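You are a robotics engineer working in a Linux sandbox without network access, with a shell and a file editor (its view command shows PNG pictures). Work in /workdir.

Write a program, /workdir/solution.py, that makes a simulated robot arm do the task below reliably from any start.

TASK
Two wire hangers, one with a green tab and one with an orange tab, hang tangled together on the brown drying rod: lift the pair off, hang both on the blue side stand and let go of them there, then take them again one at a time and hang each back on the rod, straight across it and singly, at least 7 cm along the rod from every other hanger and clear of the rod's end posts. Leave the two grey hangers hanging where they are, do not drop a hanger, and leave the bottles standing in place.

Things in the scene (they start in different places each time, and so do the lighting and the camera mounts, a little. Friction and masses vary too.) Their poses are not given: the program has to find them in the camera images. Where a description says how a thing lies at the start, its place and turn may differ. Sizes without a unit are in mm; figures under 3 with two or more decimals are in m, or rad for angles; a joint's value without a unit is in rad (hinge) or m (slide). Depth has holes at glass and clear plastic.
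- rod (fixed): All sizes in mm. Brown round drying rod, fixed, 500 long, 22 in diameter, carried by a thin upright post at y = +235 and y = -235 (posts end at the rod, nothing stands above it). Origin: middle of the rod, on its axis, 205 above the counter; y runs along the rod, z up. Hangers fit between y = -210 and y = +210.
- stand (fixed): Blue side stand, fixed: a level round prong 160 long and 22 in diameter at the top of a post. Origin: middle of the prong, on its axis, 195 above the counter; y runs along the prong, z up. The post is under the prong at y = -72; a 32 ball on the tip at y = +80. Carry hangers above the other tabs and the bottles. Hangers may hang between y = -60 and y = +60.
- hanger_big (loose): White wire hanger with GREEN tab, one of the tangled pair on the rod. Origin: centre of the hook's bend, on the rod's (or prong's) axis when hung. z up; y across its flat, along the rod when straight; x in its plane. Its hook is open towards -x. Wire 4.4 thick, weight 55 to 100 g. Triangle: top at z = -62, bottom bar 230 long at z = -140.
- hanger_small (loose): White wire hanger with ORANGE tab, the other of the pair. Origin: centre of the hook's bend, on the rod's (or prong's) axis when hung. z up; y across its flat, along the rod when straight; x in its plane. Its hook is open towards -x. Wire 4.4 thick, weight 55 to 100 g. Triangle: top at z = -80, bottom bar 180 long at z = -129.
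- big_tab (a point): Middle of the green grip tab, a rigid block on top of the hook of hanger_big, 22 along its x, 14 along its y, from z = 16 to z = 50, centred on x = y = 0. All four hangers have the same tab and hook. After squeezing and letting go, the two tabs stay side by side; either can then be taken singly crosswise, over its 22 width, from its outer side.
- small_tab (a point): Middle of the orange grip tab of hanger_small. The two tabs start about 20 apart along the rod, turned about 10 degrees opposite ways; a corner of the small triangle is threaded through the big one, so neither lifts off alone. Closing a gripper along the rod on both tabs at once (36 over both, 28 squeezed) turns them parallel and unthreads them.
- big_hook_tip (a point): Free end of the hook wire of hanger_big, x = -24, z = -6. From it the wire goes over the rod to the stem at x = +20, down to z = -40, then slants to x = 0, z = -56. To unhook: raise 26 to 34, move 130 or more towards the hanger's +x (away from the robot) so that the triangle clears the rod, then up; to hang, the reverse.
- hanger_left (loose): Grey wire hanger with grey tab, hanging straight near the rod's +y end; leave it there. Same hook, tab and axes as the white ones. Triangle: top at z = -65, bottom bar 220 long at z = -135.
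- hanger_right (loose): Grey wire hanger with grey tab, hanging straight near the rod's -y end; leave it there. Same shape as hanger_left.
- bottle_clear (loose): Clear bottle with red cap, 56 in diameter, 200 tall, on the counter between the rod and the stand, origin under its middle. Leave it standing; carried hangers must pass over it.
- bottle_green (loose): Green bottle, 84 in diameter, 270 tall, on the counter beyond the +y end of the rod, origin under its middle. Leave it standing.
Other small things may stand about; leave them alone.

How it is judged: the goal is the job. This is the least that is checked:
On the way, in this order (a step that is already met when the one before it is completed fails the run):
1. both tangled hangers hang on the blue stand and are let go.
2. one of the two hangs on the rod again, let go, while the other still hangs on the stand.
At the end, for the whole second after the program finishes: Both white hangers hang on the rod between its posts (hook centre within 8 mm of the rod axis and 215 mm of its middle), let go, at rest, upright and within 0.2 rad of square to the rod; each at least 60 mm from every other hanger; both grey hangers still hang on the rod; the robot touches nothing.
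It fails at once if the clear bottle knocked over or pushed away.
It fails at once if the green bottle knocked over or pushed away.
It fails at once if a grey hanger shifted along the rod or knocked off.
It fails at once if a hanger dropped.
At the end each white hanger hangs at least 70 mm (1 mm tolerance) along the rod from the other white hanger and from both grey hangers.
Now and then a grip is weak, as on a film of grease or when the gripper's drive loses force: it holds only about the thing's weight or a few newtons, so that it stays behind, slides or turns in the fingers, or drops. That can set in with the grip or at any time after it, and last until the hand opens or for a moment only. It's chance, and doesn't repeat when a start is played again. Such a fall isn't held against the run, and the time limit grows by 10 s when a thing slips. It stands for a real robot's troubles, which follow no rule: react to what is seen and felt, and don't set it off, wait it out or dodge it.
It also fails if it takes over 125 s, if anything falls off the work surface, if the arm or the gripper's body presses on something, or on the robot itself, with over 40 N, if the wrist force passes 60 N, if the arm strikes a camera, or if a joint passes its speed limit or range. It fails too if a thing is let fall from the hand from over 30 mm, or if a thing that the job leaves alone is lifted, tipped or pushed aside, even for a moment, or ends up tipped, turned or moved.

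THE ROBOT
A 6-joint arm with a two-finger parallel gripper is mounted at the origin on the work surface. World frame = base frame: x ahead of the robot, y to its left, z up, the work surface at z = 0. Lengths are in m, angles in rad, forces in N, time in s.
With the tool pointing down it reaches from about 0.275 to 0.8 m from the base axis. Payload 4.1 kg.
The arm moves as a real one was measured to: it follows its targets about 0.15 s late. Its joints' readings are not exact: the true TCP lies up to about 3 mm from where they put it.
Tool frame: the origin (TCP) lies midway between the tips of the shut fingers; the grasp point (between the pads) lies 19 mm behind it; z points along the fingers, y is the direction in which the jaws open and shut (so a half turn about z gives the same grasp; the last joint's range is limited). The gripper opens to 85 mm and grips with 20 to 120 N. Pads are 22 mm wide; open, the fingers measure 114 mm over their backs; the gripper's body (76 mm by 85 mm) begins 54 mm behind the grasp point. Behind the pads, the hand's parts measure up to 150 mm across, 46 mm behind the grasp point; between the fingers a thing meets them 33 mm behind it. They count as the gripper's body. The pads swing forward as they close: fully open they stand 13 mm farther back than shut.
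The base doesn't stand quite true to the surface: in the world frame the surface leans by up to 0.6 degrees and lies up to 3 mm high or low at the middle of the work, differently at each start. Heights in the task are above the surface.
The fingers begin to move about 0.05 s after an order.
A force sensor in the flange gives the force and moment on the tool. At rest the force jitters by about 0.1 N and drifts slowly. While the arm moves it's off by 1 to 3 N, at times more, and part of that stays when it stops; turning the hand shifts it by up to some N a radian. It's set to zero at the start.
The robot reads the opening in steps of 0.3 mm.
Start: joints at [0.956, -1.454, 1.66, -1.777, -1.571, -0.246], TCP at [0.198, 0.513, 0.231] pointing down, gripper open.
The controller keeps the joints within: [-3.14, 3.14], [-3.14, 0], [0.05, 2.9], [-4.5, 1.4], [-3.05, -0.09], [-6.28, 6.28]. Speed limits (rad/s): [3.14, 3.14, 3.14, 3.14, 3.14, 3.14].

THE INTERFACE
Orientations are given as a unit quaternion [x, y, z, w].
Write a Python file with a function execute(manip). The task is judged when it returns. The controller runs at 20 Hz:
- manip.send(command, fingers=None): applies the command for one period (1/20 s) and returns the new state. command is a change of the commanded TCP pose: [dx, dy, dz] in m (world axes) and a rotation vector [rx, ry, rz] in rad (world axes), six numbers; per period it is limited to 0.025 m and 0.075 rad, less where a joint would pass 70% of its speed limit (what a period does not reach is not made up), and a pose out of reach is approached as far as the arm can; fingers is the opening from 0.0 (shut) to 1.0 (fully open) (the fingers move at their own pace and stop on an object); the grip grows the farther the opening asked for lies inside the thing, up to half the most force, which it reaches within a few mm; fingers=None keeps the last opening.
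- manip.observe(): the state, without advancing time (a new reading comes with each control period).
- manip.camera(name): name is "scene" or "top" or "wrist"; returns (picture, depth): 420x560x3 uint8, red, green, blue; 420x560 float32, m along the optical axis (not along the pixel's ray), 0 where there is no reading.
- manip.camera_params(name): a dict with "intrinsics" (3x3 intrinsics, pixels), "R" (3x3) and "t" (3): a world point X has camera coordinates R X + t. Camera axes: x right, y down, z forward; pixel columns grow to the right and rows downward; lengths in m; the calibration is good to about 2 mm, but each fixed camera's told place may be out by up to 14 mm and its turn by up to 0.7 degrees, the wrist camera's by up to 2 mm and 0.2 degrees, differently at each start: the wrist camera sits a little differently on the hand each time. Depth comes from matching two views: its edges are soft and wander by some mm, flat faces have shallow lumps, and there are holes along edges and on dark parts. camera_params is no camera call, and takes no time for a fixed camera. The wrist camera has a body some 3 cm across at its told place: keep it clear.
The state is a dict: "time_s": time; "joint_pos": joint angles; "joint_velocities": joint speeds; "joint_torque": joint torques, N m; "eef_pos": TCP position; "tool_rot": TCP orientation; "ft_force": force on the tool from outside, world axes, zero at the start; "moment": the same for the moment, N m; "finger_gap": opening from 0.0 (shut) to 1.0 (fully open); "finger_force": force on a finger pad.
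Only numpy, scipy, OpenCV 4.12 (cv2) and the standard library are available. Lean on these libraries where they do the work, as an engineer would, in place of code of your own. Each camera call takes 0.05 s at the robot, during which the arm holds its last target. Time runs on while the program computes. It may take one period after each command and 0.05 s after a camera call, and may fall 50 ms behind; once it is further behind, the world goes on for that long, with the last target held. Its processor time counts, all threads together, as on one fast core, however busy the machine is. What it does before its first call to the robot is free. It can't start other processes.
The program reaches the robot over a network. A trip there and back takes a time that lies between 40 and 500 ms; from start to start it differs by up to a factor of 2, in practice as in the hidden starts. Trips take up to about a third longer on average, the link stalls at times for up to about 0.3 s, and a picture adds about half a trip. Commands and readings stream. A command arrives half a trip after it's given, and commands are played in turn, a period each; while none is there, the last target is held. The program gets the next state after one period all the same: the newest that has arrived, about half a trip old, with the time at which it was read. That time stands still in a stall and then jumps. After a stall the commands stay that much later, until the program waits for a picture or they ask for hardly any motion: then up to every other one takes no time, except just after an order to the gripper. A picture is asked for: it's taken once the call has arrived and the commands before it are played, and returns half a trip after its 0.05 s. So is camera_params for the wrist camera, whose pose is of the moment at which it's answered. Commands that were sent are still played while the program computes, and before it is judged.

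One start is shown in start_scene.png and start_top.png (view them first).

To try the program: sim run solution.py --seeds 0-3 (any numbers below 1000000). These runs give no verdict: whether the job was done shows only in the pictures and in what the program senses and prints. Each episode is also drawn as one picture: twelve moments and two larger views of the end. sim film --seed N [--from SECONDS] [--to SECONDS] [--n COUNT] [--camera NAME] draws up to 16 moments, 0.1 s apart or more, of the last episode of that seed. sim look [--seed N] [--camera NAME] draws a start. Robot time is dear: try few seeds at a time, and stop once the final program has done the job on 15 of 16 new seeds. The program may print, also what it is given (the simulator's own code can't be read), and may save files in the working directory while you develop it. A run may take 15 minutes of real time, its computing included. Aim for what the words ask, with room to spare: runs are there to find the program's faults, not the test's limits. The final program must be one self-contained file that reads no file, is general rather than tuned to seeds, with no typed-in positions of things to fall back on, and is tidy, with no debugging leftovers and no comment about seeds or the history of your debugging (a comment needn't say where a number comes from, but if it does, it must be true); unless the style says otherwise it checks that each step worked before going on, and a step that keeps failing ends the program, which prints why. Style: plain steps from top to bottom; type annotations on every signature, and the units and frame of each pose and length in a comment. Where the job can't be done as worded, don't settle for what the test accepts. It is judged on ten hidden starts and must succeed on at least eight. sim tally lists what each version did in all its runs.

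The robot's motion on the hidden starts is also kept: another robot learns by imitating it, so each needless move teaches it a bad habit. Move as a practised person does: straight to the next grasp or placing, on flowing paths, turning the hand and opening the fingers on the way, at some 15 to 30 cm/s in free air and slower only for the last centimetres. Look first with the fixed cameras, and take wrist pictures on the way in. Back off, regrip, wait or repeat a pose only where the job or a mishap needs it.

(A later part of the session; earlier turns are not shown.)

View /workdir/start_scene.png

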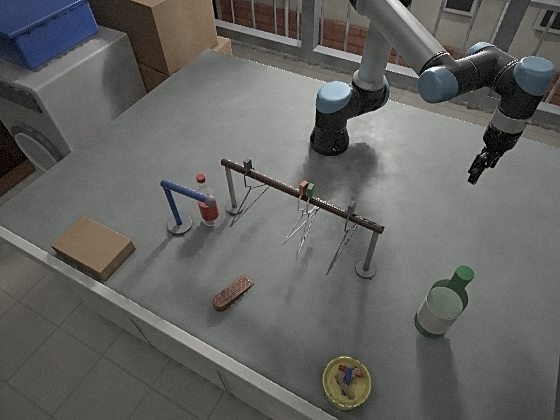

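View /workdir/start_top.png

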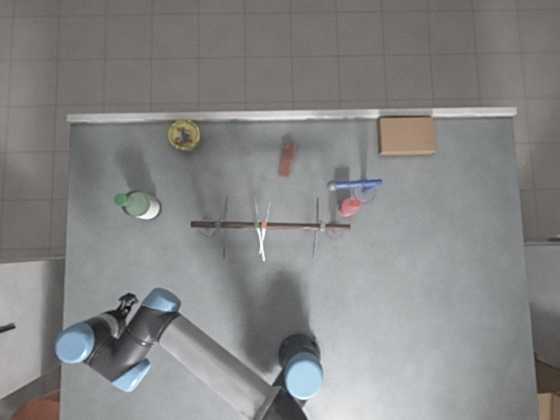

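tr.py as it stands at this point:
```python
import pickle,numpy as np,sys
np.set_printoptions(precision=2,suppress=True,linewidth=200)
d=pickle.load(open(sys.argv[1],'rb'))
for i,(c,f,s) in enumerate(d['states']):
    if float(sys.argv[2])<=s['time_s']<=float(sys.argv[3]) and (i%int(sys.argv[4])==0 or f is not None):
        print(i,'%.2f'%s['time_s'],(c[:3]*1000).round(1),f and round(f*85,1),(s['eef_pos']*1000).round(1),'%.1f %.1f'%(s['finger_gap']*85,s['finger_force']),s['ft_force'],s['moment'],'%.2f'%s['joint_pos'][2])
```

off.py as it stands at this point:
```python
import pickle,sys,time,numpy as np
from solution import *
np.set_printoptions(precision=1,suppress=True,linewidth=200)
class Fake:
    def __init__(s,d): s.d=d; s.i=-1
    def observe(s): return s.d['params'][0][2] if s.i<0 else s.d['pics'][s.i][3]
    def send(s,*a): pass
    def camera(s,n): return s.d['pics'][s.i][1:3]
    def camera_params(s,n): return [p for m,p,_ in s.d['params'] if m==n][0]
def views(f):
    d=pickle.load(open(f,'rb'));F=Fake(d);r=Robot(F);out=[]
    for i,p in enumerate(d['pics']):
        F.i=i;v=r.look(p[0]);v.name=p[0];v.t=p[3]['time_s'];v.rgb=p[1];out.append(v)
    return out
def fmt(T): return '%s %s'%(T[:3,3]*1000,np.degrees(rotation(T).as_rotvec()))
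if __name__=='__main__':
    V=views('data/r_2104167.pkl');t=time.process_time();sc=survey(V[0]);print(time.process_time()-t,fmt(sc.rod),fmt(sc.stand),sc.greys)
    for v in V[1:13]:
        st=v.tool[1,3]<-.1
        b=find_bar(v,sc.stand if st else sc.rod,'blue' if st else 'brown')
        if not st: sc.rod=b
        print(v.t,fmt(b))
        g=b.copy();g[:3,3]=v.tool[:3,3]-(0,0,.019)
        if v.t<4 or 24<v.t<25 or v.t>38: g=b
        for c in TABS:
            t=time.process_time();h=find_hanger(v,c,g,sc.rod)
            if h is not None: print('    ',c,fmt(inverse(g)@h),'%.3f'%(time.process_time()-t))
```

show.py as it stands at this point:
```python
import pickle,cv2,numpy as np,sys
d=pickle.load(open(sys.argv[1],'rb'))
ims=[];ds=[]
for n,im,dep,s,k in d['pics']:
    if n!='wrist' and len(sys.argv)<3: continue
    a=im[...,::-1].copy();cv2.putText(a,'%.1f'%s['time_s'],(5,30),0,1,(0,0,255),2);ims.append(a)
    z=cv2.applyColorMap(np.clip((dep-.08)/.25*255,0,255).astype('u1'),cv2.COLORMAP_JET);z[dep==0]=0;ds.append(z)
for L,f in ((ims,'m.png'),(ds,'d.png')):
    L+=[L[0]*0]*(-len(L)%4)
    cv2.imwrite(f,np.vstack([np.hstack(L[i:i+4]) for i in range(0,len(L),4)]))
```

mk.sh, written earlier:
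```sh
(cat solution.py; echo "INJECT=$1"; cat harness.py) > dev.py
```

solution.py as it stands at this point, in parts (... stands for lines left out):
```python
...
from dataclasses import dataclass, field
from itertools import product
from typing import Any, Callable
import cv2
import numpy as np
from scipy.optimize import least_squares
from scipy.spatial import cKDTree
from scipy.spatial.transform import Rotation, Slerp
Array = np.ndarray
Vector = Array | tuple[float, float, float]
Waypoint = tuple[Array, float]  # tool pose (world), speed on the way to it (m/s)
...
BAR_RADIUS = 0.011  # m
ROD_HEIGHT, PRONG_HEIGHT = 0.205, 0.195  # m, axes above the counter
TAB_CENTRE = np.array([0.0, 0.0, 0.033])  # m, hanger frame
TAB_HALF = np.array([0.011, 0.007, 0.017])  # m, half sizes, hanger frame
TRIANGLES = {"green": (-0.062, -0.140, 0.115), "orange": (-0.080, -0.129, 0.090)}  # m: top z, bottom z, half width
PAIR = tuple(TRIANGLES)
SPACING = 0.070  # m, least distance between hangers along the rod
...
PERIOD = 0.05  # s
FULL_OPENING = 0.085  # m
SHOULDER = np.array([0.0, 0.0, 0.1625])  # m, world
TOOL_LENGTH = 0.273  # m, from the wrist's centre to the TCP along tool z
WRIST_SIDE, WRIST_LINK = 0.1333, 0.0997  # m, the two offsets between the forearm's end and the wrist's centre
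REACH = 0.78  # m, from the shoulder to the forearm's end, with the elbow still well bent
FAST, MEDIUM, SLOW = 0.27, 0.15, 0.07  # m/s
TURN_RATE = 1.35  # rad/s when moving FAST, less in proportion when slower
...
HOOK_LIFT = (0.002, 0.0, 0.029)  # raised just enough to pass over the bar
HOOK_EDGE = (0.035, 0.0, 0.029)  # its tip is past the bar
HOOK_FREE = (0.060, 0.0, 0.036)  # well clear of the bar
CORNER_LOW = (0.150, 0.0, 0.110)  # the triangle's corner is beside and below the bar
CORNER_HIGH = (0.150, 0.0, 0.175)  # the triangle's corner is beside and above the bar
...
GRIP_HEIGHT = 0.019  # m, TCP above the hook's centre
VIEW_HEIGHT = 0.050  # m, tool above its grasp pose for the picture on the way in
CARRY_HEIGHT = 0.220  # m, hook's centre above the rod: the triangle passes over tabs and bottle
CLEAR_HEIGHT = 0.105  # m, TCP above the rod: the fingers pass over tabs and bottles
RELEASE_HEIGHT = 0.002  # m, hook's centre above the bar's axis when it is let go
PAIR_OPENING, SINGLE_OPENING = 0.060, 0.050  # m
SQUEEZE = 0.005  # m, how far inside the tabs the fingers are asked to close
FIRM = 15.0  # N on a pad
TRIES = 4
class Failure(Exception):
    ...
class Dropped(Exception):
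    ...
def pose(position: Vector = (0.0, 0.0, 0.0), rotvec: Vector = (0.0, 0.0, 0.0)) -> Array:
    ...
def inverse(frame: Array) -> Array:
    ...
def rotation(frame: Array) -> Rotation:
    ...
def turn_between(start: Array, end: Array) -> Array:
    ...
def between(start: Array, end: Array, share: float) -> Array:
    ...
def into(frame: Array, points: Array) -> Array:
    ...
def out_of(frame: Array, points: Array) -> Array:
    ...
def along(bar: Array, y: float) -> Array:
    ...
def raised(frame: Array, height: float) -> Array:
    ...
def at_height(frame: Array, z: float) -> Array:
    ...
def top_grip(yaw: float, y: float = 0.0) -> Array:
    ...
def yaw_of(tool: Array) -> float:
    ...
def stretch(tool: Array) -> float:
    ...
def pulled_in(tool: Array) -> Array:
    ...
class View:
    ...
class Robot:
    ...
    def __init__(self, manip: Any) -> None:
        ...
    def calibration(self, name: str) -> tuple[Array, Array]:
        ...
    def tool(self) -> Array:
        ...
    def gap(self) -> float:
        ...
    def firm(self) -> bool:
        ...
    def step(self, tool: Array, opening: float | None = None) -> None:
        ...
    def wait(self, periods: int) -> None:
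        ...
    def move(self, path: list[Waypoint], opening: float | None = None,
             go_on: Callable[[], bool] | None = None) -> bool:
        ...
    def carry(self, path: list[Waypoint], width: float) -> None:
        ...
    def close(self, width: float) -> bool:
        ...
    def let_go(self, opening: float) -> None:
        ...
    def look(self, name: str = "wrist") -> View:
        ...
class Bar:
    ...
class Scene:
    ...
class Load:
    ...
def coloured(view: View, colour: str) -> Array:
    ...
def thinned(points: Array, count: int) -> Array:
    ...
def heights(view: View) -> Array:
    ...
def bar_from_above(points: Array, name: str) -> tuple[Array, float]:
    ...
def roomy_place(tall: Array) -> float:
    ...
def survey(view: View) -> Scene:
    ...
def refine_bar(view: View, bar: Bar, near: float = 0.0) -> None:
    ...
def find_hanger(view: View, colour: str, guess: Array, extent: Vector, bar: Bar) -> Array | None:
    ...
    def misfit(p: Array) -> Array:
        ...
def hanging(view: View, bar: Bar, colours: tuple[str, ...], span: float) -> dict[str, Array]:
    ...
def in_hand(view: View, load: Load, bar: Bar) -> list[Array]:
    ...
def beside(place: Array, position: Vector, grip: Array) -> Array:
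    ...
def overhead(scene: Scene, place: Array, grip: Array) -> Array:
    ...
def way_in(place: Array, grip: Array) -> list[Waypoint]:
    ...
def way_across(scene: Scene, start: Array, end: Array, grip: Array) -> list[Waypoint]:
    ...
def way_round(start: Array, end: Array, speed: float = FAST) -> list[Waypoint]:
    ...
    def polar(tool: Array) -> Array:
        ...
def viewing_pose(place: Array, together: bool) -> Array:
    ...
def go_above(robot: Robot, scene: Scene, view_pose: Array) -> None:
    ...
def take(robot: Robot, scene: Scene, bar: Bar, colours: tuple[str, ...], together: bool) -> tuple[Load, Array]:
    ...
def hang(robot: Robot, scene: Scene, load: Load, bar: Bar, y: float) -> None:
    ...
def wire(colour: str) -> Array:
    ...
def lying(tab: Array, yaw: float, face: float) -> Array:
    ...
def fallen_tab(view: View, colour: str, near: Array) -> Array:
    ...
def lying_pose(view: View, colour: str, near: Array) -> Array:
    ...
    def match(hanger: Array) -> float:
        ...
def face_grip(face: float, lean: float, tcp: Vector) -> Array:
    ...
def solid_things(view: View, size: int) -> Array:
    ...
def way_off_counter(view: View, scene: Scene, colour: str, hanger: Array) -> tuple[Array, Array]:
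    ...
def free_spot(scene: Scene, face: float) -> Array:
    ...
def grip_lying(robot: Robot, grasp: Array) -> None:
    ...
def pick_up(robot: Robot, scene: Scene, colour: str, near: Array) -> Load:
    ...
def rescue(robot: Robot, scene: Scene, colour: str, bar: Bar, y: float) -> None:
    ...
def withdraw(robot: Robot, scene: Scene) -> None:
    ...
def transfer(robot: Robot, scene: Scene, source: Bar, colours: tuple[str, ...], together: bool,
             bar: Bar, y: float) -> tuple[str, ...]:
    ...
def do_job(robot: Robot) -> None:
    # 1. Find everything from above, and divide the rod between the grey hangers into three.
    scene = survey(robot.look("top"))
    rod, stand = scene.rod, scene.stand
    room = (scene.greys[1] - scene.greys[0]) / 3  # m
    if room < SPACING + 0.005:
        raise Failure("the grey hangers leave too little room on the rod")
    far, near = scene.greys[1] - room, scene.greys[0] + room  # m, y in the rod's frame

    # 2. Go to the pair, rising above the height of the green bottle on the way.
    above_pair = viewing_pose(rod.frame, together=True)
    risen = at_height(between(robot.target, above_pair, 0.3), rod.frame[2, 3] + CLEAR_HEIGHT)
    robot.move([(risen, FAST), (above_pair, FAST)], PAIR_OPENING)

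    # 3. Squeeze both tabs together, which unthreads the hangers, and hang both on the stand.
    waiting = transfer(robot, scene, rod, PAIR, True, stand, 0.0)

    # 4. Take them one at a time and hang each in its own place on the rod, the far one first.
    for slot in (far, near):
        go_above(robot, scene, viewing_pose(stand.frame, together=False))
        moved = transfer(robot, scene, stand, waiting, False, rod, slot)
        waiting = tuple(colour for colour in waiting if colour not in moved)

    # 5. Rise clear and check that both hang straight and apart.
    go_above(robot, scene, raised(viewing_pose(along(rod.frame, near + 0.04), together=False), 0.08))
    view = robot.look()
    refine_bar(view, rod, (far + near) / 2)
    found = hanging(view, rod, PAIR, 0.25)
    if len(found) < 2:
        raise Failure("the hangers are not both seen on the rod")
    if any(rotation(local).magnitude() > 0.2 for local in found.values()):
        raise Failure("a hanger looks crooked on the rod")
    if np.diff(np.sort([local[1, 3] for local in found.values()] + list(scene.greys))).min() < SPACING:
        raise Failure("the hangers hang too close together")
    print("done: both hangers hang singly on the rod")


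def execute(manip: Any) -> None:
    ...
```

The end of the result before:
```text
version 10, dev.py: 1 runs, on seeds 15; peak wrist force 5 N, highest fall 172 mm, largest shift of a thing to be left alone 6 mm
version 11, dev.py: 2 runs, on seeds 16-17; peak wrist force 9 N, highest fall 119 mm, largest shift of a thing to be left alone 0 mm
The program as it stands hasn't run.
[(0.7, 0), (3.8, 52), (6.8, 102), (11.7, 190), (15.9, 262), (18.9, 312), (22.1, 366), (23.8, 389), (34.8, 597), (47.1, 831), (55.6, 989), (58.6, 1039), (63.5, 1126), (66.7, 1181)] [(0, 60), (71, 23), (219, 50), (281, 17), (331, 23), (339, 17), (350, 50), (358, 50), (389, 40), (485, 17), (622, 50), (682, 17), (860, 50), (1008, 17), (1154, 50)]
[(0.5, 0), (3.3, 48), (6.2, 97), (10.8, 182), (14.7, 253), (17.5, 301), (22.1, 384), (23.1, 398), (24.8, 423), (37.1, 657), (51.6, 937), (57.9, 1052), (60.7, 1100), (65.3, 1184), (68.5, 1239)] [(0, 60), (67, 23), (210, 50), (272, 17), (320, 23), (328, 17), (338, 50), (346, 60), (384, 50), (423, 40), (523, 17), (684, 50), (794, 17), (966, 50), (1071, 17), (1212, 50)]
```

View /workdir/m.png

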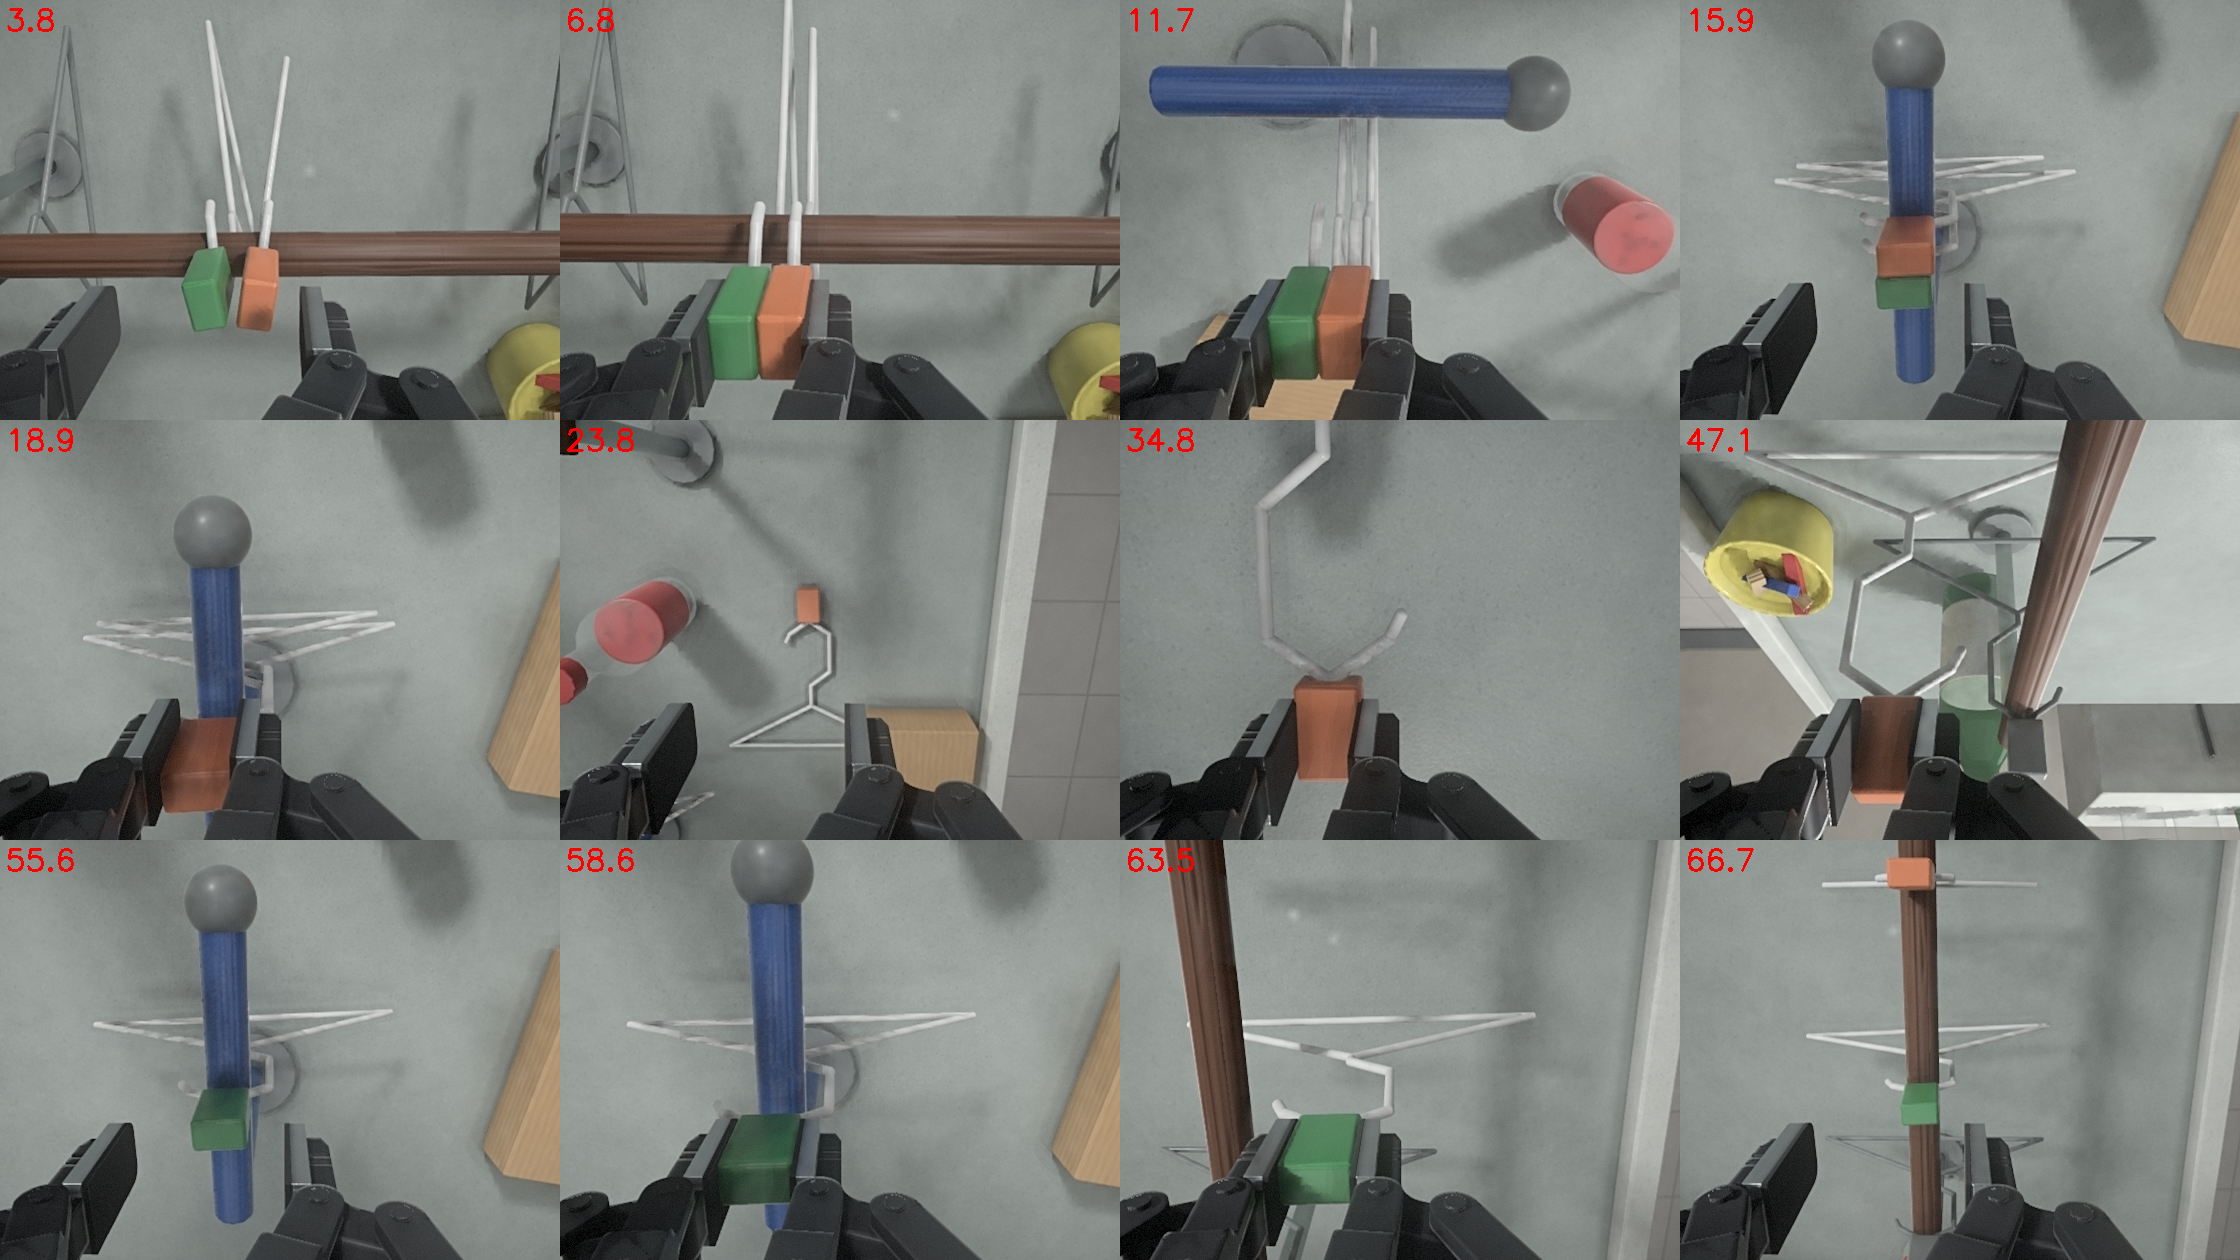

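```bash
cd /workdir; sed -i 's/near + 0.04), together=False), 0.08))/near + 0.055), together=False), 0.09))/' solution.py; cat >> harness.py <<'E'
_ih=in_hand
def in_hand(view,load,bar):
    r=_ih(view,load,bar);e=view.tool@inverse(load.grip)
    for h in r:
        d=inverse(e)@h
        if np.linalg.norm(d[:3,3])>.003: print("  inhand",(d[:3,3]*1000).round(1),rotation(d).as_rotvec().round(2))
    return r
E
sh mk.sh "[(1,45,5.6,2)]"; sim run dev.py --seeds 19-19; sh mk.sh "[(2,45,5.6,2)]"; sim run dev.py --seeds 20-20; sh mk.sh "[(2,97,6,6)]"; sim run dev.py --seeds 21-21;  sh mk.sh "[(1,1,6,6)]"; sim run dev.py --seeds 22-22
```

```text
seed 19: ran (16.48 s, 0.07 s of it while the program computed)
  peaks (forces smoothed over 0.04 s; joint_speed as a share of its limit): {'wrist_N': 5.91, 'joint_speed': 0.49}
  printed:
    INJECT (1, 45, 5.6, 2) 8.5083 [0.657 0.028 0.443]
    green and orange slipped from the fingers
    stopped: the fallen green hanger lies where the hand cannot safely get it
    WEAK 8.84..9.18 [ 0.654 -0.059  0.444] gap 22.9
    log /workdir/data/r_2229266.pkl
seed 19 drawn, picture: /workdir/pics/film_30_19.png
1 run
seed 20: ran (85.28 s, 0.37 s of it while the program computed)
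  peaks (forces smoothed over 0.04 s; joint_speed as a share of its limit): {'wrist_N': 7.51, 'joint_speed': 0.57}
  printed:
    INJECT (2, 45, 5.6, 2) 19.5667 [ 0.579 -0.112  0.445]
    green slipped from the fingers
    the green hanger slipped again
      inhand [ 0.  13.4  3.7] [-0.  0.  0.]
    done: both hangers hang singly on the rod
    WEAK 19.92..20.21 [ 0.61  -0.023  0.446] gap 16.9
    WEAK 42.85..44.00 [ 0.208 -0.572  0.011] gap 16.9
    WEAK 56.46..57.62 [ 0.205 -0.564  0.063] gap 21.3
    log /workdir/data/r_2239646.pkl
seed 20 drawn, picture: /workdir/pics/film_31_20.png
1 run
seed 21: ran (2.05 s)
  peaks (forces smoothed over 0.04 s; joint_speed as a share of its limit): {'wrist_N': 0.02, 'joint_speed': 0.0}
  printed:
    stopped: there is no room for the hangers on the stand
    log /workdir/data/r_2240324.pkl
1 run
seed 22: ran (28.37 s)
  peaks (forces smoothed over 0.04 s; joint_speed as a share of its limit): {'wrist_N': 4.79, 'joint_speed': 0.59}
  printed:
    INJECT (1, 1, 6, 6) 6.5667 [0.474 0.218 0.25 ]
    green and orange slipped from the fingers
    weak grip on green and orange: taking hold again
    weak grip on green and orange: taking hold again
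    weak grip on green and orange: taking hold again
    weak grip on green and orange: taking hold again
    stopped: no firm grip on the brown bar in 4 tries
    WEAK 6.97..7.63 [0.474 0.218 0.25 ] gap 22.9
    log /workdir/data/r_2242844.pkl
seed 22 drawn, picture: /workdir/pics/film_33_22.png
1 run
```

```bash
cd /workdir; python3 tr.py data/r_2242844.pkl 9 15 3; echo; python3 tr.py data/r_2239646.pkl 42.3 44 2;echo; python3 tr.py data/r_2239646.pkl 56 61 4; python3 - <<'E'
from off import *
import solution as S
V=views('data/r_2240324.pkl')
def rp(t):
    t=t[(abs(t[:,1])<.13)&(t[:,0]>-.16)&(t[:,0]<.3)&((abs(t[:,0])>.03)|(abs(t[:,1])>.11))];print((t[np.argsort(t[:,1])][:25]*1000).round());return 0
S.roomy_place=rp;S.survey(V[0])
import cv2;cv2.imwrite('m2.png',cv2.resize(V[0].rgb[150:290,260:440,::-1],None,fx=5,fy=5))
E
python3 show.py data/r_2242844.pkl
```

View /workdir/m.png

View /workdir/m2.png

```text
144 9.11 [0. 0. 0.] None [508.9 219.7 318.5] 59.9 0.0 [ 2.92 -0.64  0.97] [0.   0.02 0.09] 1.45
147 9.85 [0. 0. 0.] None [472.4 218.  271.4] 59.9 0.0 [2.72 0.35 0.57] [-0.01 -0.05  0.08] 1.65
150 10.54 [-0.1  0.1 -0.9] None [472.4 218.  271.3] 59.9 0.0 [3.05 0.1  0.66] [-0.   -0.06  0.08] 1.65
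153 10.69 [-0.3  0.6 -4.6] None [472.4 218.  271.3] 59.9 0.0 [2.94 0.2  0.49] [-0.01 -0.05  0.08] 1.65
156 10.83 [-0.1  0.3 -4.4] None [472.4 218.  271.3] 59.9 0.0 [2.86 0.32 0.78] [-0.01 -0.04  0.08] 1.65
159 10.94 [ 0.   0.  -3.5] None [472.4 218.2 270.3] 59.9 0.0 [ 3.1  -0.2   0.44] [-0.02 -0.05  0.08] 1.65
162 11.12 [ 0.   0.  -2.6] None [471.9 219.3 262.3] 59.9 0.0 [ 3.05 -0.21  1.07] [-0.02 -0.05  0.08] 1.67
165 11.28 [ 0.   0.  -0.5] None [471.3 220.6 249. ] 59.9 0.0 [3.52 0.12 0.74] [ 0.01 -0.06  0.09] 1.70
168 11.44 [0. 0. 0.] 23.0 [471.1 221.  236.4] 59.9 0.0 [ 3.3   0.22 -0.29] [ 0.01 -0.05  0.07] 1.73
171 11.57 [0. 0. 0.] None [471.  221.  228.5] 59.9 0.0 [ 3.57 -0.23 -0.3 ] [-0.02 -0.05  0.09] 1.74
174 11.74 [0. 0. 0.] None [471.  221.  222.8] 59.9 0.0 [ 2.97 -0.08 -0.15] [-0.01 -0.06  0.08] 1.76
177 11.88 [0. 0. 0.] None [471.  221.  221.9] 45.5 0.0 [ 3.09 -0.45  0.09] [-0.   -0.05  0.09] 1.76
180 12.03 [0. 0. 0.] None [471.  221.  221.7] 23.6 0.0 [ 2.63 -0.21  0.59] [-0.02 -0.04  0.08] 1.76
183 12.18 [0. 0. 0.] None [471.  221.  221.7] 22.9 0.0 [ 2.71 -0.33  0.28] [-0.01 -0.04  0.09] 1.76
186 12.32 [0. 0. 0.] None [471.  221.  221.7] 22.9 0.0 [ 2.74 -0.46  0.55] [-0.02 -0.05  0.08] 1.76
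189 12.47 [0. 0. 0.] None [471.  221.  221.7] 22.9 0.0 [ 2.67 -0.33  0.35] [-0.02 -0.04  0.08] 1.76
192 12.57 [0. 0. 0.] None [471.  221.  221.7] 22.9 0.0 [ 2.65 -0.46  0.47] [-0.01 -0.05  0.08] 1.76
195 12.77 [0. 0. 0.] None [471.  221.  221.7] 22.9 0.0 [ 2.65 -0.6   0.45] [-0.01 -0.04  0.08] 1.76
198 12.93 [0. 0. 0.] None [471.  221.  221.7] 22.9 0.0 [ 2.69 -0.31  0.13] [-0.01 -0.05  0.08] 1.76
201 13.09 [0. 0. 0.] None [471.  221.  221.7] 22.9 0.0 [ 2.59 -0.36  0.43] [-0.01 -0.04  0.07] 1.76
202 13.13 [0. 0. 0.] 60.0 [471.  221.  221.7] 22.9 0.0 [ 2.67 -0.36  0.38] [-0.01 -0.05  0.07] 1.76
204 13.22 [0. 0. 0.] None [471.  221.  221.7] 22.9 0.0 [ 2.6  -0.2   0.24] [-0.02 -0.06  0.08] 1.76
207 13.32 [0.  0.  0.9] None [471.  221.  221.7] 22.9 0.0 [ 2.63 -0.41  0.39] [-0.02 -0.04  0.08] 1.76
210 13.52 [0.  0.  5.4] None [471.  221.  221.7] 29.0 0.0 [ 2.77 -0.3   0.53] [-0.02 -0.04  0.08] 1.76
213 13.66 [0.  0.  7.1] None [471.  221.  221.7] 49.7 0.0 [ 2.48 -0.37  0.52] [-0.01 -0.04  0.08] 1.76
216 13.83 [0.  0.  3.2] None [470.9 221.  223. ] 59.9 0.0 [ 2.47  0.59 -0.26] [ 0.   -0.04  0.06] 1.75
219 13.92 [0.  0.  0.1] None [470.9 221.  226.6] 59.9 0.0 [ 3.41  0.03 -0.63] [ 0.01 -0.06  0.08] 1.75
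222 14.13 [0. 0. 0.] None [471.2 221.1 248.7] 59.9 0.0 [ 2.7  -0.11  0.64] [ 0.   -0.06  0.07] 1.70
225 14.88 [-0.   0.2 -2.1] None [471.  221.  271.7] 59.9 0.0 [ 2.9  -0.21 -0.07] [ 0.   -0.07  0.09] 1.65

754 42.33 [0. 0. 0.] None [ 208.3 -572.3   11.5] 50.0 0.0 [ 4.37 -5.56  2.84] [1.1  0.43 0.15] 2.36
756 42.44 [0. 0. 0.] None [ 208.3 -572.3   11.4] 36.9 0.0 [ 4.66 -5.59  2.86] [1.09 0.42 0.14] 2.36
758 42.55 [0. 0. 0.] None [ 208.3 -572.3   11.4] 20.7 31.7 [ 4.67 -4.32  6.05] [0.68 0.16 0.28] 2.36
760 42.60 [0.  0.  0.4] None [ 208.3 -572.3   11.5] 20.1 60.1 [ 4.44 -5.26  4.31] [0.89 0.32 0.16] 2.36
762 42.72 [0.  0.  1.7] None [ 208.3 -572.3   11.5] 20.1 60.1 [ 4.66 -5.26  4.32] [0.89 0.33 0.14] 2.36
764 42.85 [0.  0.  3.2] None [ 208.3 -572.3   11.5] 21.3 23.1 [ 4.68 -5.42  3.48] [1.   0.35 0.17] 2.36
766 42.95 [0.  0.  5.2] None [ 208.3 -572.3   11.5] 21.3 21.8 [ 4.59 -5.49  3.28] [1.03 0.36 0.19] 2.36
768 43.02 [0.  0.  9.1] None [ 208.3 -572.2   11.6] 21.3 21.8 [ 5.13 -5.58  2.38] [1.2  0.43 0.18] 2.36
770 43.14 [ 0.   0.  12.6] None [ 208.3 -572.2   13.5] 21.3 21.6 [ 4.89 -5.8   2.39] [1.2  0.44 0.17] 2.36
772 43.25 [ 0.   0.  13.5] None [ 208.3 -572.2   18.2] 21.3 21.3 [ 4.6  -5.56  1.43] [1.22 0.44 0.15] 2.36
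774 43.33 [ 0.   0.  13.5] None [ 208.3 -572.2   23.6] 21.3 20.9 [ 3.95 -5.82  1.63] [1.24 0.45 0.15] 2.36
776 43.42 [ 0.   0.  13.5] None [ 208.2 -572.3   34. ] 21.3 20.1 [ 4.17 -5.48  1.26] [1.27 0.48 0.15] 2.36
778 43.55 [ 0.   0.  13.5] None [ 208.2 -572.7   59.4] 21.3 17.7 [ 4.62 -4.71  1.15] [1.23 0.46 0.15] 2.37
780 43.65 [ 0.   0.  13.5] None [ 208.3 -572.9   84. ] 21.0 18.6 [ 3.56 -6.29  2.93] [1.18 0.46 0.15] 2.36
782 43.71 [ 0.   0.  13.5] None [ 208.3 -573.    99.3] 20.4 21.2 [ 4.58 -5.8   1.69] [1.18 0.45 0.16] 2.36
784 43.83 [ 0.  -0.  10.1] None [ 208.3 -573.2  130.5] 16.9 0.0 [ 5.32 -6.94  2.68] [1.1  0.42 0.15] 2.35
786 43.95 [ 0.  -0.   3.4] None [ 208.3 -573.2  164.2] 16.9 0.0 [ 4.84 -4.85  2.67] [1.1  0.43 0.14] 2.32
787 44.00 [-0.   0.   0.2] 50.0 [ 208.3 -573.2  177.7] 16.9 0.0 [ 4.87 -5.44  3.3 ] [1.1  0.42 0.15] 2.31

1012 56.51 [ 0.   0.  -1.7] None [ 205.2 -563.8   62.9] 21.7 7.9 [ 5.68 -8.9  -0.03] [-0.07 -0.05  0.2 ] 1.78
1016 56.72 [ 0.   0.  -3.5] None [ 205.2 -563.8   62.7] 21.7 7.9 [ 5.7  -8.93  0.49] [-0.05 -0.04  0.21] 1.78
1020 56.87 [ 0.   0.  -3.5] None [ 205.2 -563.9   59.7] 21.7 7.8 [ 5.9  -8.98  0.89] [-0.06 -0.03  0.2 ] 1.78
1024 57.12 [ 0.   0.  -3.4] None [ 205.2 -563.8   45.1] 21.3 8.4 [ 5.7  -8.29 -0.22] [-0.05 -0.05  0.19] 1.80
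1028 57.28 [ 0.   0.  -1.3] None [ 205.2 -563.8   34.4] 21.3 8.4 [ 5.45 -9.41 -0.07] [-0.06 -0.05  0.21] 1.81
1032 57.52 [0. 0. 0.] None [ 205.2 -563.8   18.8] 21.3 8.4 [ 5.86 -8.31  0.15] [-0.06 -0.05  0.2 ] 1.82
1035 57.62 [0. 0. 0.] 50.0 [ 205.2 -563.8   13.6] 21.3 11.1 [ 6.17 -8.91  1.57] [-0.06 -0.09  0.19] 1.83
1036 57.72 [0. 0. 0.] None [ 205.2 -563.8   10.8] 21.3 13.5 [ 6.07 -8.73  2.02] [-0.07 -0.09  0.19] 1.83
1040 57.92 [0.  0.  0.9] None [ 205.2 -563.8    9.4] 22.0 0.5 [ 5.86 -9.15  0.68] [-0.1  -0.08  0.21] 1.83
1044 58.10 [0.  0.  6.6] None [ 205.2 -563.8    9.2] 48.4 0.0 [ 5.63 -9.37  0.73] [-0.08 -0.05  0.2 ] 1.83
1048 58.30 [ 0.1 -0.2  4.9] None [ 205.2 -563.7   11.3] 50.0 0.0 [ 6.25 -8.75 -0.53] [-0.09 -0.07  0.2 ] 1.83
1052 58.50 [ 0.2 -0.4  0.3] None [ 205.2 -563.8   28.7] 50.0 0.0 [ 6.46 -8.96 -0.3 ] [-0.09 -0.08  0.19] 1.81
1056 58.72 [ 0.2 -0.5  0.2] None [ 205.5 -564.8   52.8] 50.0 0.0 [ 5.96 -8.9  -0.03] [-0.08 -0.07  0.2 ] 1.83
1060 58.88 [ 0.2 -0.5  0.2] None [ 205.9 -566.3   58.6] 50.0 0.0 [ 5.87 -8.95  1.31] [0.14 0.03 0.19] 1.93
1064 59.10 [ 0.2 -0.4  0.2] None [ 206.6 -568.5   59.6] 50.0 0.0 [ 5.09 -7.67  1.34] [0.46 0.16 0.18] 2.09
1068 59.32 [ 0.1 -0.1  0.1] None [ 207.3 -570.7   60.3] 50.0 0.0 [ 4.75 -6.64  1.56] [0.78 0.28 0.16] 2.23
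1072 59.50 [ 0.   0.  -0.3] None [ 207.9 -572.3   61.1] 50.0 0.0 [ 3.88 -6.14  2.75] [0.94 0.38 0.16] 2.31
1076 59.72 [ 0.   0.  -4.1] None [ 208.1 -572.3   61.8] 50.0 0.0 [ 4.94 -4.91  2.56] [1.12 0.43 0.15] 2.36
1080 59.90 [ 0.   0.  -3.5] None [ 208.2 -572.3   61.7] 50.0 0.0 [ 5.19 -5.4   2.98] [1.07 0.41 0.16] 2.37
1084 60.09 [ 0.   0.  -3.4] None [ 208.3 -572.4   52.7] 50.0 0.0 [ 4.74 -4.8   3.05] [1.08 0.42 0.15] 2.37
1088 60.32 [ 0.   0.  -1.1] None [ 208.3 -572.3   35.9] 50.0 0.0 [ 4.82 -5.32  3.03] [1.1  0.42 0.15] 2.36
1092 60.52 [0. 0. 0.] None [ 208.3 -572.3   22.2] 50.0 0.0 [ 4.33 -5.58  2.47] [1.12 0.43 0.16] 2.36
1095 60.67 [0. 0. 0.] 17.0 [ 208.3 -572.3   15.3] 50.0 0.0 [ 4.69 -5.49  3.11] [1.11 0.44 0.16] 2.36
1096 60.69 [0. 0. 0.] None [ 208.3 -572.3   14.7] 50.0 0.0 [ 5.02 -5.69  2.75] [1.1  0.43 0.16] 2.36
1100 60.90 [0. 0. 0.] None [ 208.3 -572.3   12.8] 49.4 0.0 [ 4.88 -5.58  3.31] [1.09 0.44 0.16] 2.36
[[116. -25. -21.]
 [112. -22. -10.]
 [119. -22. -18.]
 [102. -20.  -9.]
 [105. -19.  -4.]
 [107. -18.   1.]
 [115. -18.  -7.]
 [122. -17. -11.]
 [ 98. -15.  -2.]
 [118. -15.  -5.]
 [110. -14.   5.]
 [101. -14.   2.]
 [107. -14.   5.]
 [104. -13.   7.]
 [114. -13.   1.]
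 [111. -12.   4.]
 [121. -12.  -3.]
 [108. -11.   4.]
 [118. -11.  -1.]
 [104. -10.   6.]
 [ 98. -10.   3.]
 [101. -10.   6.]
 [111.  -8.   4.]
 [114.  -8.   7.]
 [105.  -7.   4.]]
```

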